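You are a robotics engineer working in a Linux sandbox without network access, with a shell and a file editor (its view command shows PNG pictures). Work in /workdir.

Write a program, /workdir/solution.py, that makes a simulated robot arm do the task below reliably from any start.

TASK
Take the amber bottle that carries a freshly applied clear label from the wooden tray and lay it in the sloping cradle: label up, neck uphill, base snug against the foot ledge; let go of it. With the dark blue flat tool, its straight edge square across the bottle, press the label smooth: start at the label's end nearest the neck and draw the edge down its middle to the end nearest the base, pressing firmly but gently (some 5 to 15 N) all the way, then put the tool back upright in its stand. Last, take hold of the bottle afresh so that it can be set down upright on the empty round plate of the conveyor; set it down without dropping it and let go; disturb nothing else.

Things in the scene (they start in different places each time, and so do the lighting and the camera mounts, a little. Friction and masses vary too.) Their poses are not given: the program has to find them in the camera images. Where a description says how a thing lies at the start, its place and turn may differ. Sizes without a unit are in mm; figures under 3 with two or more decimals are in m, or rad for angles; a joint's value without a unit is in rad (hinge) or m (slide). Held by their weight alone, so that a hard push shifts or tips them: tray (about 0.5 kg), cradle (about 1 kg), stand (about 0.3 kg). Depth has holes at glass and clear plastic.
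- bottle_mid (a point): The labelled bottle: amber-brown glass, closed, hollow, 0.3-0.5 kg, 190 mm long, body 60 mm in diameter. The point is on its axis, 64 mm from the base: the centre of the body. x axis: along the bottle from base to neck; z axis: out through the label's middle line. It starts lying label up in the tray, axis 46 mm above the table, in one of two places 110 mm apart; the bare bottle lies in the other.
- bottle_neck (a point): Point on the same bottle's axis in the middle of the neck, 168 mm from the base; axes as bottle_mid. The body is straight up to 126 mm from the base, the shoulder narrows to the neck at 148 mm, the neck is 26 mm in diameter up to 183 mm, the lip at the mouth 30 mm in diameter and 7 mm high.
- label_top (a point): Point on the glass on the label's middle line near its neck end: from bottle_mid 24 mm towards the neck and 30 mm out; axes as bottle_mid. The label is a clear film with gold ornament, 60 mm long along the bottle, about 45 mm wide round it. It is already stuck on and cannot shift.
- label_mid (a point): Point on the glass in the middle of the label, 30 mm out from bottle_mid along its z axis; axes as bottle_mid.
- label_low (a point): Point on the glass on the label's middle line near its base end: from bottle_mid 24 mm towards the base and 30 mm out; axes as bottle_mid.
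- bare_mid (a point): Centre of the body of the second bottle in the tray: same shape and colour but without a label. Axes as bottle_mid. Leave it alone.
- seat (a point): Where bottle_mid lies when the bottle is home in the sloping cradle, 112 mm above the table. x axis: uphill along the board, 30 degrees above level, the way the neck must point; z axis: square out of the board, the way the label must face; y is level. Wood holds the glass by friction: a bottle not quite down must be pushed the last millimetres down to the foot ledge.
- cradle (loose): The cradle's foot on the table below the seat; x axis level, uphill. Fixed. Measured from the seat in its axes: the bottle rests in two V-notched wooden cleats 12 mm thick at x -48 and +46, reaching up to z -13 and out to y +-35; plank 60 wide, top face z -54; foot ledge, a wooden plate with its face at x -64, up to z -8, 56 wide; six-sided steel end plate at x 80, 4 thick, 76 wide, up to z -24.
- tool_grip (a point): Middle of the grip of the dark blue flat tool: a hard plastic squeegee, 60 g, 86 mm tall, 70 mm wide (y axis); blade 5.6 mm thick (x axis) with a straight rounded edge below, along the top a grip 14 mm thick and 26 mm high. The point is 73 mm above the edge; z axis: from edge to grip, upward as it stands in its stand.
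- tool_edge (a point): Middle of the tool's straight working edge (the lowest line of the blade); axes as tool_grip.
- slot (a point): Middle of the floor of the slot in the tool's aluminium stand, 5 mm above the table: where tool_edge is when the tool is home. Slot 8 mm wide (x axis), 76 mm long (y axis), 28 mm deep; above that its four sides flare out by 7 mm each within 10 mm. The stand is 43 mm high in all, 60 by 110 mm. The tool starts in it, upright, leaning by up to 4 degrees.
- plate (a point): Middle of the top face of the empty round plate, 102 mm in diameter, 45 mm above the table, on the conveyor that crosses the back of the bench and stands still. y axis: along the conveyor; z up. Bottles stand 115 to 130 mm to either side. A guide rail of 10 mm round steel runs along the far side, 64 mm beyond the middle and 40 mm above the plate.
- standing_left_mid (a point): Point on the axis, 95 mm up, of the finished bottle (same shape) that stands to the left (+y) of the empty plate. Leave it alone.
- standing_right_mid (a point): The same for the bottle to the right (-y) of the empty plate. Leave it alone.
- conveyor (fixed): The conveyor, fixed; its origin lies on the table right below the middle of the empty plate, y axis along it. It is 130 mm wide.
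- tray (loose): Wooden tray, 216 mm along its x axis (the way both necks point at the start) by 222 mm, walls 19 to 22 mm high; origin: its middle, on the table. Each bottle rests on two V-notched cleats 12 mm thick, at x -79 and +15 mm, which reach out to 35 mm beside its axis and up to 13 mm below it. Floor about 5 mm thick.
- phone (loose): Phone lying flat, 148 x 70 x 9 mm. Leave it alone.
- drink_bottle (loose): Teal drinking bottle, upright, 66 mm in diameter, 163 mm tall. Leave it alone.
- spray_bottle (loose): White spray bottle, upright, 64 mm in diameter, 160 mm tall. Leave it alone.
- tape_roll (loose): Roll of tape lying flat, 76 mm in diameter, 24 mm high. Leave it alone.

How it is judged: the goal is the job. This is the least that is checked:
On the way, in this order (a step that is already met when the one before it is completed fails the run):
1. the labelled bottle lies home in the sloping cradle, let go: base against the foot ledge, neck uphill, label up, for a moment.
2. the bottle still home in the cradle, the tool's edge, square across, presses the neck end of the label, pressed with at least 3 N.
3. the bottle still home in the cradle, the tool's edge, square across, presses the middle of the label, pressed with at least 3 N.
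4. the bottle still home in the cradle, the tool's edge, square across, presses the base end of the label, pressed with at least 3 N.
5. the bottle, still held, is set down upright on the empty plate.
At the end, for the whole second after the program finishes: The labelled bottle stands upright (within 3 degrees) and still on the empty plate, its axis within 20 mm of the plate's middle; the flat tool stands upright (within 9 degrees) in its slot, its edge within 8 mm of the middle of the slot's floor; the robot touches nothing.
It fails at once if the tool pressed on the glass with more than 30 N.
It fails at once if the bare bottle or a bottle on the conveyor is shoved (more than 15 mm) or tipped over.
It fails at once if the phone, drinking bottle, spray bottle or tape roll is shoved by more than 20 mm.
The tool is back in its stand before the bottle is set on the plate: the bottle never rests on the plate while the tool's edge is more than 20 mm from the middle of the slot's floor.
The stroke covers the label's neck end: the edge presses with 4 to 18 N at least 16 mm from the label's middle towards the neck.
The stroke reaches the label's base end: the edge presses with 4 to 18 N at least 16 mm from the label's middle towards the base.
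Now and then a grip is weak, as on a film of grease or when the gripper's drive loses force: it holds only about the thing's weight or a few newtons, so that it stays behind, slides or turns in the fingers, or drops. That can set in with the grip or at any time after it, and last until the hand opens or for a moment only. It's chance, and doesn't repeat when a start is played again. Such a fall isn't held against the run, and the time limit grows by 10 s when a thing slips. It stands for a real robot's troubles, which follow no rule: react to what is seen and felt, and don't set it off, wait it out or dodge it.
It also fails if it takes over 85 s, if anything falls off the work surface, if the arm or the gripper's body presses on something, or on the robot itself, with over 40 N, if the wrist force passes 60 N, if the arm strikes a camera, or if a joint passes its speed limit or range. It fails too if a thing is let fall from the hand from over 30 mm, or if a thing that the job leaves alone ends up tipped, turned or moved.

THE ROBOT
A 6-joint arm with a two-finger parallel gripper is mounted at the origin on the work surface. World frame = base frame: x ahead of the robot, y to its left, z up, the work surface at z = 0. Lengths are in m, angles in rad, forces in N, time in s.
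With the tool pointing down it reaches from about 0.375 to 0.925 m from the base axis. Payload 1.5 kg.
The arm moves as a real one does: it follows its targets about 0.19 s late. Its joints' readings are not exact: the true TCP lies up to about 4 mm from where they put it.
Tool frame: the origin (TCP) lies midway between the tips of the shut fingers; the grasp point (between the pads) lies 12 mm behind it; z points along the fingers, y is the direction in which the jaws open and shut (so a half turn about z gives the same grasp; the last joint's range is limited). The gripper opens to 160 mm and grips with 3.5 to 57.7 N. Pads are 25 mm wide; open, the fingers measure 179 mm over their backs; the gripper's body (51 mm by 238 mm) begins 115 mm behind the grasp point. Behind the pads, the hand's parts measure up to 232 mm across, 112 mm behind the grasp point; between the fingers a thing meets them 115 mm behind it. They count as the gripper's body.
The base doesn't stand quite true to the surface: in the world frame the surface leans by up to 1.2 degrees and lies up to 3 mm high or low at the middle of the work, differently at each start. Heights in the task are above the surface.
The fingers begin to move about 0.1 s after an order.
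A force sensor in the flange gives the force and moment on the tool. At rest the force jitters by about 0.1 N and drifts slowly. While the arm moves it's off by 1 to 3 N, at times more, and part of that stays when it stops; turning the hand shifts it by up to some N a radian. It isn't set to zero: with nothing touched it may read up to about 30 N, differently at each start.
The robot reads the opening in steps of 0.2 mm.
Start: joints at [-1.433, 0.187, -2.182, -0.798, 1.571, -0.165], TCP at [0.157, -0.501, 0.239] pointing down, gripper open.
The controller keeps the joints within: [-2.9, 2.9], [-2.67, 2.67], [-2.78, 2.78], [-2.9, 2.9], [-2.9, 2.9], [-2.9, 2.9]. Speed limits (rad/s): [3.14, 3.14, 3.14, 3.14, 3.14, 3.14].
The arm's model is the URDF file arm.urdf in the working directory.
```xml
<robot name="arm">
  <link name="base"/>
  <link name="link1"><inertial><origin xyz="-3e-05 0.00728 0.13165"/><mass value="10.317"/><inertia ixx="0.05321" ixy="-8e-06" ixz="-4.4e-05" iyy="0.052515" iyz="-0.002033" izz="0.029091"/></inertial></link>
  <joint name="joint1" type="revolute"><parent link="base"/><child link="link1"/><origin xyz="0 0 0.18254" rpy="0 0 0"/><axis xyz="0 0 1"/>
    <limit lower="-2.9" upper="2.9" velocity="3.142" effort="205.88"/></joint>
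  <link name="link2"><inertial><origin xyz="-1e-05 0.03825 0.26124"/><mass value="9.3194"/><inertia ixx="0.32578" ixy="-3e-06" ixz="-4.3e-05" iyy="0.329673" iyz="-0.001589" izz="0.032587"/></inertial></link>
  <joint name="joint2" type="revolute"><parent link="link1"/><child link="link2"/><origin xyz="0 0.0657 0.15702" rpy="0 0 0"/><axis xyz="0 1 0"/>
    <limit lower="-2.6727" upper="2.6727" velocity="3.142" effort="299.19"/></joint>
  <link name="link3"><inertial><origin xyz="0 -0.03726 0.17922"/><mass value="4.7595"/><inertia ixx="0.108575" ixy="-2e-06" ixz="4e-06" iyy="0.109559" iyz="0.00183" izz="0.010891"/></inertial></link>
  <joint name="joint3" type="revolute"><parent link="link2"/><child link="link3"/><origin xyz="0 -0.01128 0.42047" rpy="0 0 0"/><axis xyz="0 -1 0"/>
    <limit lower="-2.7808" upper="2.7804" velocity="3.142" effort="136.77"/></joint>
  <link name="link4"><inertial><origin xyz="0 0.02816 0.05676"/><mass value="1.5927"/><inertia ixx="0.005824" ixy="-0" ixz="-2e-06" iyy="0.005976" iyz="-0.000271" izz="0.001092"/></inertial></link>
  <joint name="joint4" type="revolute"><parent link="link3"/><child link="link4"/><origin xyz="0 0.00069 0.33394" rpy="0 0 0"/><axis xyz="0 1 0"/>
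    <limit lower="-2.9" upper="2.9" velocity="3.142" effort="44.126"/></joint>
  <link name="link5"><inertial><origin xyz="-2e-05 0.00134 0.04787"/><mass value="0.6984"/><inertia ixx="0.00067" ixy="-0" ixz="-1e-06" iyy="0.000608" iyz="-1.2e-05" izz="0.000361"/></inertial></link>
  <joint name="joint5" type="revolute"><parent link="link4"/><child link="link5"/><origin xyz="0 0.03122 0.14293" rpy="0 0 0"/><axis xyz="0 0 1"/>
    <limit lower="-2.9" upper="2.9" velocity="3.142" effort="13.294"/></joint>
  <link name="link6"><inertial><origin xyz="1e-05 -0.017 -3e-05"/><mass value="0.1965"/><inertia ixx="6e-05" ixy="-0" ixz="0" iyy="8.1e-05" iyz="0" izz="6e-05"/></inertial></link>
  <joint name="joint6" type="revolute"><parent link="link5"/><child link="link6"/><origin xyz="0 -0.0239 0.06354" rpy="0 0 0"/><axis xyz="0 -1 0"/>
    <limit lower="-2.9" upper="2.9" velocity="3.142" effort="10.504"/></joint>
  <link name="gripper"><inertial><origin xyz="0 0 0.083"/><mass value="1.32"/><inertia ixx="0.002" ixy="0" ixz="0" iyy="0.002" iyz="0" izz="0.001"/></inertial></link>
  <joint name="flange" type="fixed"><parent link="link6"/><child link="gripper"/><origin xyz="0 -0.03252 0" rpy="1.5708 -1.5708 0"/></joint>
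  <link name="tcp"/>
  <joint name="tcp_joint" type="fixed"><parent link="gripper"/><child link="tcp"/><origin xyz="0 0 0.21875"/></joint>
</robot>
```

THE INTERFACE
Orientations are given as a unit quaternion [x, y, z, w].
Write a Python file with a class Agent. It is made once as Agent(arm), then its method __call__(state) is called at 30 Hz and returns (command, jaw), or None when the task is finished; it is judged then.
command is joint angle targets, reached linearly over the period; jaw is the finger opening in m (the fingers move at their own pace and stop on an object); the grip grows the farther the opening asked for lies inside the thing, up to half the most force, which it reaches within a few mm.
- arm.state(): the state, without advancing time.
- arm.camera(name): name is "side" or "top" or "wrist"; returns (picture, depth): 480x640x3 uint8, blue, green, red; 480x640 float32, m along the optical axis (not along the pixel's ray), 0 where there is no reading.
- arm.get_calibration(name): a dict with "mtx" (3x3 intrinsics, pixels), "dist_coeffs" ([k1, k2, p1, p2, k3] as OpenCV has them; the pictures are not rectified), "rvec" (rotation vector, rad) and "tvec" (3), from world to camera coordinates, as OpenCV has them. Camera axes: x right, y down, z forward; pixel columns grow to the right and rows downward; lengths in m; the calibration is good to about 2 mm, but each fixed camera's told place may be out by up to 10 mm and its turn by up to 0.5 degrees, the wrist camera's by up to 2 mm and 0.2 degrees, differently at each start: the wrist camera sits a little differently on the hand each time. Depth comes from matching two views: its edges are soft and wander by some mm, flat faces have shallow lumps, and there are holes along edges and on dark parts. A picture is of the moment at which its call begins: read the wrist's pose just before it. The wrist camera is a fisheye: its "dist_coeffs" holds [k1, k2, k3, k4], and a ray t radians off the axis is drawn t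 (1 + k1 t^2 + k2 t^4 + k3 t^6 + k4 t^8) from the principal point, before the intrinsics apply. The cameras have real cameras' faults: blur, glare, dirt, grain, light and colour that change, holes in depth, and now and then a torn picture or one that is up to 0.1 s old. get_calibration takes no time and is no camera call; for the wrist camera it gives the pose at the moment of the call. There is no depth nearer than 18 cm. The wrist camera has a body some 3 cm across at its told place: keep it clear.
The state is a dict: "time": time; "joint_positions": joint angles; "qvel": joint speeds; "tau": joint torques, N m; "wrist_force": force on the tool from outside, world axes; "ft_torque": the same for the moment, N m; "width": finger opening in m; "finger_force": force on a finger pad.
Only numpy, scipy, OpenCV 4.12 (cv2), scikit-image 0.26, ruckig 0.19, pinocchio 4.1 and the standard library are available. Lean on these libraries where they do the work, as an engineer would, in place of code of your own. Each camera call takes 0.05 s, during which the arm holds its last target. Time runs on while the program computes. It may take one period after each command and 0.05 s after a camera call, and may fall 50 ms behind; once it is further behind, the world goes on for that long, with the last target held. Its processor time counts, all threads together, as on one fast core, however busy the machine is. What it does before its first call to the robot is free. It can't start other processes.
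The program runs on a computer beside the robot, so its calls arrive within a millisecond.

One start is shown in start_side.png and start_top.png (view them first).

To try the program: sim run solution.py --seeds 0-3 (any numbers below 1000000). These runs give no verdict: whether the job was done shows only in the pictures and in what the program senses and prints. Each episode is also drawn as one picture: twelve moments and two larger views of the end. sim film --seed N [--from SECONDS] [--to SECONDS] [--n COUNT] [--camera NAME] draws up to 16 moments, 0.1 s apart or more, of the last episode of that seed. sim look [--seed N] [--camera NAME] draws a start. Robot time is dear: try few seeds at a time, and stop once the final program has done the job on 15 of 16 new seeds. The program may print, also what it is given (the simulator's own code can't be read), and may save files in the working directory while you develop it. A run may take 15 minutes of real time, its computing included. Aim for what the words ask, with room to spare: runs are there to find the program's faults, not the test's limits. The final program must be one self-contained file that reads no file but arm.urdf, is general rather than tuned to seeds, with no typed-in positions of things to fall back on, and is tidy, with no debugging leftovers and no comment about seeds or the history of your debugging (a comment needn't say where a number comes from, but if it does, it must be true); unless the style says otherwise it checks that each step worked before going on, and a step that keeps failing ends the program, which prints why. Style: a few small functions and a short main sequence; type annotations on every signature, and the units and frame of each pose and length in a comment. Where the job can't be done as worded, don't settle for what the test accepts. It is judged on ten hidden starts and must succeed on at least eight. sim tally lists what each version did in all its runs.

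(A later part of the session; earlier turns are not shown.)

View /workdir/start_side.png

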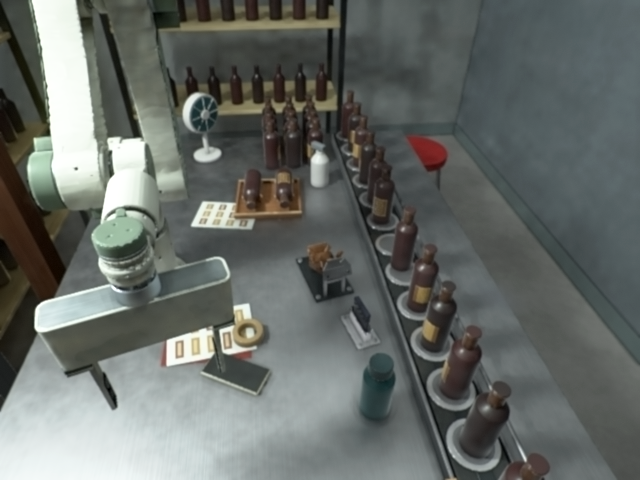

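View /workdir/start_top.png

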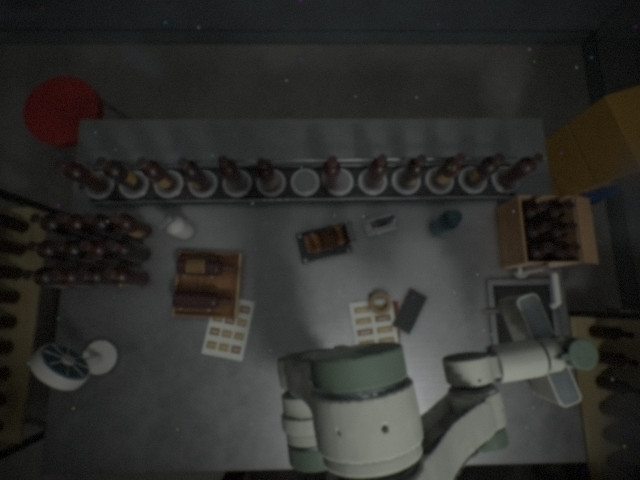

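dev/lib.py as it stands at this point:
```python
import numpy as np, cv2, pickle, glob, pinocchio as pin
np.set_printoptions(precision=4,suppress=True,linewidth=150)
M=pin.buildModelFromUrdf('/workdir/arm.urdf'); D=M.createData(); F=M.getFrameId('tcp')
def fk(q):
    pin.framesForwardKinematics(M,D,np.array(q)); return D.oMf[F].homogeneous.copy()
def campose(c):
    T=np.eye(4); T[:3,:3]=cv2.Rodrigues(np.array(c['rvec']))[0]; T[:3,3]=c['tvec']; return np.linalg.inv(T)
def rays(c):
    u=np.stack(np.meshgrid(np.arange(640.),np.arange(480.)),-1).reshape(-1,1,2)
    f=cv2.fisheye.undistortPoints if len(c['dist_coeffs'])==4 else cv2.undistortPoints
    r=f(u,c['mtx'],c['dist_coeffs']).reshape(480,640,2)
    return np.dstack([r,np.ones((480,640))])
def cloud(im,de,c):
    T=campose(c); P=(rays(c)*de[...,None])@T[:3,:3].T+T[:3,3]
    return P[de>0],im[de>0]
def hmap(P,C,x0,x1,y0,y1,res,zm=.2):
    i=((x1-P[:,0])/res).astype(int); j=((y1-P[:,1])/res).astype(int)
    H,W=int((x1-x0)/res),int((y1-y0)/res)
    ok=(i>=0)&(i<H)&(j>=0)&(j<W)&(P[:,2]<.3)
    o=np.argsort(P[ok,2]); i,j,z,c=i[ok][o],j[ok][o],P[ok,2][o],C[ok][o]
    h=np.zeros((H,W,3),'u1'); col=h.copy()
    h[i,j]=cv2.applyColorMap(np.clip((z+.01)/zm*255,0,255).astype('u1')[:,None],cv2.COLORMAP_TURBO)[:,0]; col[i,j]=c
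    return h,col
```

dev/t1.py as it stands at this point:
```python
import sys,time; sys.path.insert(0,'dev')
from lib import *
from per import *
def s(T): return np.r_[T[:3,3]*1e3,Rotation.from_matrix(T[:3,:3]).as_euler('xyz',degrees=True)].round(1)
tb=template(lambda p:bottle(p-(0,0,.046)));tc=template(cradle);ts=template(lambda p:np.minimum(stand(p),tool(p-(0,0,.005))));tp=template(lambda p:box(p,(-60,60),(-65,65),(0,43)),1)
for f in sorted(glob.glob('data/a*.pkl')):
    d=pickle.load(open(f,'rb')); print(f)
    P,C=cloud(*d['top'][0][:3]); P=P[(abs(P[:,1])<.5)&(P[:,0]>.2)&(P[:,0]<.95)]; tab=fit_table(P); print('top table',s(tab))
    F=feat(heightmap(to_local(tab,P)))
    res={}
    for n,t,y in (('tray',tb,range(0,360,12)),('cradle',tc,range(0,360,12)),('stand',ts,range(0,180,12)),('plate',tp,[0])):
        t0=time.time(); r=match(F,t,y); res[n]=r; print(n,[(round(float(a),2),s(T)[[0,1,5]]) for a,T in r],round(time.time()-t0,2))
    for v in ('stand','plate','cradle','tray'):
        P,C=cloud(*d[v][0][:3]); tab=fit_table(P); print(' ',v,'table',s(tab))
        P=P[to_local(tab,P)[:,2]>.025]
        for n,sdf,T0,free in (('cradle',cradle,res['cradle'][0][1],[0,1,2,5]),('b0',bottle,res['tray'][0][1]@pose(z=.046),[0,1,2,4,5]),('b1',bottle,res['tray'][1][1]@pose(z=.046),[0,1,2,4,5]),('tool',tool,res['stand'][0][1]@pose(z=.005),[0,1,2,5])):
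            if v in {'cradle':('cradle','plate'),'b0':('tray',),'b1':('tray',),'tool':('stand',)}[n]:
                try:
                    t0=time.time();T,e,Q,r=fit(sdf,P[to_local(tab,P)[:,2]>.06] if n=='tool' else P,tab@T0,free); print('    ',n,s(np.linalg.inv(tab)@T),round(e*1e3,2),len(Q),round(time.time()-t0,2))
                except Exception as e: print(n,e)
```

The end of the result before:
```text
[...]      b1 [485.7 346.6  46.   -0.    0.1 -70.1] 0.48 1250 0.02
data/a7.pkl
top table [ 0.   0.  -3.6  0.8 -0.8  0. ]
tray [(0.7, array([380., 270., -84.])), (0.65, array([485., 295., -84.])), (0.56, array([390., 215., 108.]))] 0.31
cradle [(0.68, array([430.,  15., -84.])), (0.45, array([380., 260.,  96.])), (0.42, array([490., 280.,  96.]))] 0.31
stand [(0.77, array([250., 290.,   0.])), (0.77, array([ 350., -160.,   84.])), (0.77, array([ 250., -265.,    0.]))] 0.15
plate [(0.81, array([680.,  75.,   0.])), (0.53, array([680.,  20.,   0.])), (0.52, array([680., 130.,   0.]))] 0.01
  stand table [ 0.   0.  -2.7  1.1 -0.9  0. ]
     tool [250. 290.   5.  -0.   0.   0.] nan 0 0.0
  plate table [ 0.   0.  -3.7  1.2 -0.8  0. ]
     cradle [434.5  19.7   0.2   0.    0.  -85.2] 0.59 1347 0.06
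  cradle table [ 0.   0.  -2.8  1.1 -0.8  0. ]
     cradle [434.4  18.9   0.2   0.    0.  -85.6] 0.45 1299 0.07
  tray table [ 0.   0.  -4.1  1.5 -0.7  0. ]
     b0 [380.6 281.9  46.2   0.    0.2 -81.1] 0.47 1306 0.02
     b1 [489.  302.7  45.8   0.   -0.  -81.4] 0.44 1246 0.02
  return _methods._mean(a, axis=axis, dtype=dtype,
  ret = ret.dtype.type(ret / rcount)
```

```bash
cd /workdir; cat > solution.py <<'E'
"""Lay the labelled bottle in the cradle, smooth its label, and stand it on the conveyor.

Lengths are in m, angles in rad, forces in N, times in s, unless a comment says mm.
A pose is a 4x4 matrix, in the world frame unless a comment names another frame.
Whatever moves the robot is a generator that yields one (joint targets, jaw) per period.
"""
from __future__ import annotations

from dataclasses import dataclass
from itertools import product
from typing import Any, Callable, Generator, Optional, Sequence

import cv2
import numpy as np
import pinocchio as pin
from scipy import ndimage
from scipy.optimize import least_squares
from scipy.spatial.transform import Rotation

Array = np.ndarray
Shape = Callable[[Array], Array]  # points (m, the thing's frame) -> signed distances (m)
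Command = tuple[Array, float]  # joint targets (rad), finger opening (m)
Steps = Generator[Command, None, Any]

MM, DEG, DT = 1e-3, np.pi / 180, 1 / 30
TRIES = 4


class Failure(Exception):
    """A step did not work; the message says why."""


# ---------------------------------------------------------------- geometry

def pose(x: float = 0, y: float = 0, z: float = 0,
         roll: float = 0, pitch: float = 0, yaw: float = 0) -> Array:
    """Pose from a shift (m) and turns about the fixed x, y and z axes (rad)."""
    T = np.eye(4)
    T[:3, :3], T[:3, 3] = pin.rpy.rpyToMatrix(roll, pitch, yaw), (x, y, z)
    return T


def outof(T: Array, points: Array) -> Array:
    """Points (m) given in frame T, expressed in T's parent frame."""
    return points @ T[:3, :3].T + T[:3, 3]


def into(T: Array, points: Array) -> Array:
    """Points (m) given in T's parent frame, expressed in frame T."""
    return (points - T[:3, 3]) @ T[:3, :3]


def between(A: Array, B: Array) -> Array:
    """Pose B expressed in frame A."""
    return np.linalg.inv(A) @ B


def heading(T: Array) -> float:
    """Bearing of T's x axis about the vertical (rad)."""
    return float(np.arctan2(T[1, 0], T[0, 0]))


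SEAT = pose(z=0.112, pitch=-30 * DEG)  # bottle_mid at home, in the cradle's frame


def outside(gaps: Array) -> Array:
    """Signed distance to a corner from the signed distances to its faces (last axis)."""
    return np.linalg.norm(np.maximum(gaps, 0), axis=-1) + np.minimum(gaps.max(-1), 0)


def box(p: Array, *spans: tuple[float, float]) -> Array:
    """Signed distance (m) from points p (m) to a box given by its x, y and z spans (mm)."""
    low, high = np.array(spans).T * MM
    return outside(np.maximum(low - p, p - high))


def bottle_shape(p: Array) -> Array:
    """The bottle in the bottle_mid frame; profile in mm."""
    x, r = p[..., 0] / MM, np.hypot(p[..., 1], p[..., 2]) / MM
    side = r - np.interp(x, [62, 68, 76, 84, 118, 119], [30, 28.5, 22.5, 13, 13, 15])
    slant = np.interp(x, [60, 76, 84, 86], [1, 0.7, 0.7, 1])
    return MM * outside(np.stack([side * slant, abs(x - 31) - 95], -1))


def cradle_shape(p: Array) -> Array:
    """Plank, ledge, end plate and cleats in the cradle's frame; boxes in mm, seat axes."""
    s = into(SEAT, p)
    s[..., 1] = abs(s[..., 1])
    flank = into(pose(roll=45 * DEG), s)
    parts = [box(s, (-72, 78), (-30, 30), (-64, -54)), box(s, (-72, -64), (-28, 28), (-60, -8)),
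             box(s, (78, 82), (-38, 38), (-75, -36)), box(s, (78, 82), (-26, 26), (-40, -24))]
    for span in ((-54, -42), (40, 52)):
        parts += [box(s, span, (-26, 26), (-54, -33)), box(flank, span, (-12, 12), (-38, -30))]
    return np.min(parts, 0)


def tool_shape(p: Array) -> Array:
    """Grip and blade in the tool_edge frame; boxes in mm."""
    return np.minimum(box(p, (-7, 7), (-35, 35), (60, 86)), box(p, (-2.8, 2.8), (-35, 35), (0, 60)))


def stand_shape(p: Array) -> Array:
    """Foot and walls of the stand in the slot frame; boxes in mm."""
    walls = np.maximum(box(p, (-13, 13), (-47, 47), (0, 38)), -box(p, (-7, 7), (-41, 41), (0, 60)))
    return np.minimum(walls, box(p, (-30, 30), (-55, 55), (-5, 0)))


def hand_shape(p: Array, opening: float) -> Array:
    """Fingers, body, wrist and camera in the TCP frame; boxes in mm, opening in m."""
    half = opening / 2 / MM
    mirrored = np.c_[p[:, 0], abs(p[:, 1]), p[:, 2]]
    return np.min([box(mirrored, (-13, 13), (half, half + 10), (-60, 0)),
                   box(mirrored, (-15, 15), (half, half + 20), (-125, -60)),
                   box(p, (-26, 26), (-119, 119), (-205, -124)),
                   box(p, (-50, 100), (-50, 50), (-350, -180))], 0)


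# ---------------------------------------------------------------- seeing

@dataclass
class View:
    picture: Array  # blue, green, red
    lens: dict  # the camera's calibration at that moment
    table: Array  # pose of the work surface, z up
    points: Array  # m, world: depth readings that stand clear of the surface


def pixel_rays(lens: dict) -> Array:
    """For each pixel its ray in the camera's frame, scaled to a depth of 1."""
    pixels = np.stack(np.meshgrid(np.arange(640.0), np.arange(480.0)), -1).reshape(-1, 1, 2)
    model = cv2.fisheye if len(lens["dist_coeffs"]) == 4 else cv2
    rays = model.undistortPoints(pixels, lens["mtx"], lens["dist_coeffs"]).reshape(480, 640, 2)
    return np.dstack([rays, np.ones((480, 640))])


def fit_table(points: Array) -> Array:
    """Pose of the plane through the points (m, world) that lie near z = 0."""
    near = points[abs(points[:, 2]) < 0.04][::5]
    if len(near) < 200:
        raise Failure("the work surface is not in the picture")
    rows, plane = np.c_[near[:, :2], np.ones(len(near))], np.array([0, 0, np.median(near[:, 2])])
    for band in (0.015, 0.008, 0.004, 0.003, 0.002):
        on = abs(rows @ plane - near[:, 2]) < band
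        plane = np.linalg.lstsq(rows[on], near[on, 2], rcond=None)[0]
    return pose(z=plane[2], roll=plane[1], pitch=-plane[0])


def fit_shape(shape: Shape, points: Array, T: Array, free: Sequence[int]) -> tuple[Array, int]:
    """Refine pose T on points (m, world), changing the `free` arguments of pose() only.

    Also returns how many points lie within 2 mm of the fitted surface."""
    points = points[np.linalg.norm(points - T[:3, 3], axis=1) < 0.17]
    spread = np.eye(6)[list(free)] * [1, 1, 1, 15, 15, 15]
    for reach in (0.025, 0.008):
        near = into(T, points)
        near = near[shape(near) < reach]
        if len(near) < 30:
            return T, 0
        near = near[::1 + len(near) // 1200]
        best = least_squares(lambda v: shape(into(pose(*v @ spread), near)), np.zeros(len(free)),
                             loss="cauchy", f_scale=reach / 5, x_scale=0.01, ftol=1e-4, max_nfev=20)
        T = T @ pose(*best.x @ spread)
    return T, int((abs(shape(into(T, points))) < 2 * MM).sum())


def sample(view: View, points: Array) -> Array:
    """Colours of a wrist picture at a 2D grid of points (m, world)."""
    lens = view.lens
    pixels = cv2.fisheye.projectPoints(points.reshape(-1, 1, 3), lens["rvec"], lens["tvec"],
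                                       lens["mtx"], lens["dist_coeffs"])[0]
    pixels = pixels.reshape(*points.shape[:2], 2).astype(np.float32)
    return cv2.remap(view.picture, pixels, None, cv2.INTER_LINEAR).astype(np.float32)


def find_label(view: View, bottle: Array) -> tuple[float, Array]:
    """Gold seen on a bottle (share of a whole label's area), and its pose with z through that."""
    x, turn = np.meshgrid(np.arange(-56, 57) * MM, np.arange(-70, 71, 2) * DEG)
    skin = np.dstack([x, -0.03 * np.sin(turn), 0.03 * np.cos(turn)])
    blue, green, red = cv2.split(cv2.GaussianBlur(sample(view, outof(bottle, skin)), (3, 3), 0))
    yellow = (green - blue) / (red + green + blue + 20)
    glass = np.median(yellow[:, abs(x[0]) > 0.036], axis=1, keepdims=True)
    gold = (yellow - glass > 0.05) & (abs(x) < 0.032)
    rows = turn[gold.sum(1) > 10, 0]
    roll = (rows.min() + rows.max()) / 2 if len(rows) else 0.0
    return gold.sum() / (60 * 43), bottle @ pose(roll=roll)


def find_plate(view: View, guess: Array) -> Array:
    """Pose of the plate's top: the bright 102 mm disc within 45 mm of the guess."""
    x, y = np.mgrid[-105:106, -105:106] * MM
    grey = np.log(sample(view, outof(guess, np.dstack([x, y, 0 * x]))).sum(-1) + 15)
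    r = np.hypot(*np.mgrid[-60:61, -60:61])  # mm
    rim, belt = (r > 46) & (r < 50), (r > 52) & (r < 56)
    contrast = cv2.matchTemplate(grey, np.float32(rim / rim.sum() - belt / belt.sum()), cv2.TM_CCORR)
    _, best, _, (j, i) = cv2.minMaxLoc(contrast)
    print('plate',best,i,j)
    if best < 0.1:
        raise Failure("the empty plate is not to be seen")
    return guess @ pose((i - 45) * MM, (j - 45) * MM)


CELL = 0.005  # m, side of a height map's cell
CORNER, CELLS = (0.2, -0.7), (150, 280)  # the map's corner (m, table frame) and size: the arm's reach


def height_code(heights: Array) -> Array:
    """Heights (m) as vectors whose dot product is large for like heights and 0 for unknown ones."""
    a = np.minimum(heights, 0.15) * np.pi / 0.12
    return np.float32(np.nan_to_num([np.cos(a), np.sin(a), np.cos(2.5 * a), np.sin(2.5 * a)]))


def template(shape: Shape, rest: Array, border: int = 3) -> tuple[Array, Array]:
    """Coded height map of a shape resting at pose `rest` (table frame), with a border of table."""
    xy, z = np.arange(-28, 29) * CELL, np.arange(0, 0.2, 0.002)
    grid = np.stack(np.meshgrid(xy, xy, z, indexing="ij"), -1)
    heights = ((shape(into(rest, grid)) < MM) * z).max(-1)
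    high = heights > 0.6 * heights.max()
    low = ndimage.binary_dilation(heights > 0, iterations=border) & ~high
    return np.float32(height_code(heights) * (high / high.sum() + low / low.sum()) / 4), rest


def search(view: View, pattern: tuple[Array, Array], yaws: Array, count: int = 1) -> list[Array]:
    """Poses of the best `count` matches of a template in the view's height map."""
    points, (code, rest) = into(view.table, view.points), pattern
    cells = np.round((points[:, :2] - CORNER) / CELL).astype(int)
    inside = (cells >= 0).all(1) & (cells < CELLS).all(1)
    heights = np.full(CELLS, np.nan)
    np.fmax.at(heights, tuple(cells[inside].T), points[inside, 2])
    seen, found = height_code(heights), []
    turns = [cv2.getRotationMatrix2D((28, 28), yaw / DEG, 1) for yaw in yaws]
    score = np.array([sum(cv2.filter2D(a, -1, cv2.warpAffine(b, turn, (57, 57)), borderType=cv2.BORDER_CONSTANT)
                          for a, b in zip(seen, code)) for turn in turns])
    for _ in range(count):
        k, i, j = np.unravel_index(score.argmax(), score.shape)
        print('   match',round(float(score.max()),2),CORNER[0] + i * CELL, CORNER[1] + j * CELL,yaws[k]/DEG)
        found.append(view.table @ pose(CORNER[0] + i * CELL, CORNER[1] + j * CELL, yaw=yaws[k]) @ rest)
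        score[:, max(i - 12, 0):i + 13, max(j - 12, 0):j + 13] = -1
    return found
E
cat > dev/t2.py <<'E'
import sys,time; sys.path[:0]=['dev','.']
from lib import *
from solution import *
def s(T): return np.r_[T[:3,3]*1e3,Rotation.from_matrix(T[:3,:3]).as_euler('xyz',degrees=True)].round(1)
def view(x):
    P,C=cloud(*x[:3]); P=P[(abs(P[:,1])<.7)&(P[:,0]>.2)&(P[:,0]<.95)]
    return View(x[0],x[2],fit_table(P),P)
def above(v,h): return v.points[into(v.table,v.points)[:,2]>h]
both=lambda p:np.minimum(stand_shape(p),tool_shape(p))
tb=template(bottle_shape,pose(z=.046));tc=template(cradle_shape,pose());ts=template(both,pose(z=.005));tp=template(lambda p:box(p,(-60,60),(-60,60),(-3,0)),pose(z=.045),1)
ims=[]
for f in sorted(glob.glob('data/a*.pkl')):
    d=pickle.load(open(f,'rb')); print(f)
    v=view(d['top'][0]); Y=np.arange(0,360,12)*DEG
    B=search(v,tb,Y,3);C=search(v,tc,Y,2);S=search(v,ts,Y[:15],2);Pl=search(v,tp,Y[:1],2)
    w=view(d['plate'][0]); T=Pl[0].copy(); T=w.table@between(v.table,T); print(s(find_plate(w,T)))
    w=view(d['cradle'][0]); T=Pl[0].copy(); T=w.table@between(v.table,T); print(s(find_plate(w,T)))
    w=view(d['tray'][0])
    for b in B[:2]:
        T,n=fit_shape(bottle_shape,above(w,.025),w.table@between(v.table,b),[0,1,2,4,5]); g,T=find_label(w,T); print(n,g,s(T))
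    w=view(d['stand'][0]);T0=w.table@between(v.table,S[0])
    T,n=fit_shape(both,above(w,.015),T0,[0,1,5]); print('both',n,s(between(w.table,T)))
    T1,n=fit_shape(tool_shape,above(w,.065),T@pose(z=0),[0,1,2,5]); print('tool',n,s(between(T,T1)))
    P=above(w,.015); P=P[into(w.table,P)[:,2]<.046]
    T2,n=fit_shape(stand_shape,P,T,[0,1,5]); print('stand',n,s(between(T,T2)))
    row=[]
    for z,k in ((0,60),(.038,60),(.086,60)):
        x,y=np.mgrid[-140:141,-140:141]*.0005
        im=sample(w,outof(T,np.dstack([x,y,0*x+z]))); im=(im/im.max()*255).astype('u1')
        a,b={0:(30,55),.038:(13,47),.086:(7,35)}[z]
        cv2.rectangle(im,(140-2*b,140-2*a),(140+2*b,140+2*a),(0,0,255),1); row.append(im)
    Q=into(T,w.points); Q=Q[(abs(Q[:,1])<.03)&(abs(Q[:,0])<.05)]
    im=np.zeros((281,281,3),'u1'); im[np.clip(250-(Q[:,2]*2500).astype(int),0,280),(140+Q[:,0]*2500).astype(int)]=255; im[:,140]=(0,0,255); row.append(im)
    ims.append(np.hstack(row))
cv2.imwrite('dev/m.png',cv2.resize(np.vstack(ims),None,fx=1.4,fy=1.4))
E
python3 dev/t2.py
```

View /workdir/dev/m.png

```text
data/a0.pkl
   match 0.7 0.43000000000000005 0.22000000000000008 276.0
   match 0.66 0.54 0.22000000000000008 276.0
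   match 0.56 0.43000000000000005 0.15500000000000003 84.0
   match 0.73 0.48000000000000004 -0.03499999999999992 276.0
   match 0.42 0.56 -0.10999999999999999 180.0
   match 0.72 0.525 -0.26999999999999996 144.0
   match 0.61 0.49 -0.1349999999999999 96.0
   match 0.54 0.685 -0.04999999999999993 0.0
   match 0.52 0.48000000000000004 -0.004999999999999893 0.0
plate 0.8693099617958069 48 47
[687.6 -48.7  51.1   0.9  -0.5   0. ]
plate 1.1405086517333984 47 47
[686.6 -48.6  51.8   0.8  -0.5   0. ]
13830 1.0914728682170542 [423.4 223.9  53.9   0.3   1.1 -88.2]
13514 0.0 [533.1 231.   54.2   0.3   0.9 -88.4]
both 1628 [ 526.7 -268.6    5.     0.     0.   148.6]
tool 1152 [-0.   0.1 -0.3 -0.   0.   0. ]
stand 435 [-0.4 -3.1  0.  -0.   0.  -0.4]
data/a3.pkl
   match 0.72 0.34 0.3500000000000001 288.0
   match 0.67 0.445 0.385 288.0
   match 0.55 0.355 0.28500000000000003 96.0
   match 0.73 0.42000000000000004 0.07000000000000006 252.0
   match 0.44 0.47000000000000003 -0.019999999999999907 168.0
   match 0.76 0.48000000000000004 -0.37999999999999995 168.0
   match 0.64 0.39 -0.02499999999999991 72.0
   match 0.53 0.43000000000000005 0.10000000000000009 0.0
   match 0.53 0.67 -0.06999999999999995 0.0
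plate 0.31495201587677 16 17
[399.6  71.5  43.    0.6  -1.6   0. ]
plate 0.2170373499393463 22 39
[405.6  93.6  44.1   0.5  -1.5   0. ]
2095 0.6251937984496124 [340.1 357.4  47.8 -11.5   1.5 -71.2]
8296 0.0011627906976744186 [443.2 394.3  48.5   1.5   0.1 -70.9]
both 1518 [ 482.9 -374.2    5.     0.     0.   168.5]
tool 1137 [-0.2 -0.7 -0.2  0.   0.  -1.5]
stand 368 [-0.3  0.4 -0.   0.   0.  -0.3]
data/a4.pkl
   match 0.71 0.38 0.30500000000000016 288.0
   match 0.67 0.48500000000000004 0.33499999999999996 288.0
   match 0.56 0.405 0.2400000000000001 119.99999999999999
   match 0.71 0.42500000000000004 -0.004999999999999893 264.0
   match 0.43 0.49 -0.08499999999999996 180.0
   match 0.78 0.385 -0.26499999999999996 12.0
   match 0.61 0.41500000000000004 -0.10499999999999998 84.0
   match 0.55 0.42500000000000004 0.015000000000000013 0.0
   match 0.51 0.6799999999999999 0.015000000000000013 0.0
plate 0.35514605045318604 22 63
[402.2  33.   47.9   0.1   0.3  -0. ]
plate 0.2353796809911728 30 11
[410.2 -19.   48.4   0.    0.3   0. ]
6917 0.0015503875968992248 [383.2 306.8  48.6  -0.4   0.1 -70. ]
11017 1.1127906976744186 [486.  346.3  48.6   0.6   0.5 -70. ]
both 1806 [ 394.6 -261.9    5.     0.     0.    11. ]
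tool 1227 [ 0.1 -0.1 -0.4  0.   0.  -0.5]
stand 516 [-0.7  2.6  0.   0.   0.   0. ]
data/a7.pkl
   match 0.71 0.38 0.27 276.0
   match 0.66 0.48500000000000004 0.29500000000000004 276.0
   match 0.56 0.39 0.20500000000000007 108.0
   match 0.75 0.43000000000000005 0.015000000000000013 276.0
   match 0.46 0.51 -0.06499999999999995 180.0
   match 0.74 0.525 -0.26499999999999996 168.0
   match 0.64 0.44 -0.08499999999999996 96.0
   match 0.53 0.42500000000000004 0.03500000000000003 0.0
   match 0.51 0.675 0.06500000000000006 0.0
plate 0.19900116324424744 20 48
[399.3  37.   47.9   1.2  -0.8   0. ]
plate 0.20944654941558838 13 78
[392.3  67.   48.9   1.2  -0.8   0. ]
8908 1.063953488372093 [379.9 280.7  53.7   2.9   1.5 -81.1]
12251 0.0 [488.4 301.2  54.9   0.8   1.3 -81.4]
both 1587 [ 531.8 -259.7    5.     0.     0.   162.1]
tool 1150 [-0.2 -0.4 -0.1 -0.   0.   0.5]
stand 395 [-0.4 -2.5  0.  -0.   0.  -1.8]
```

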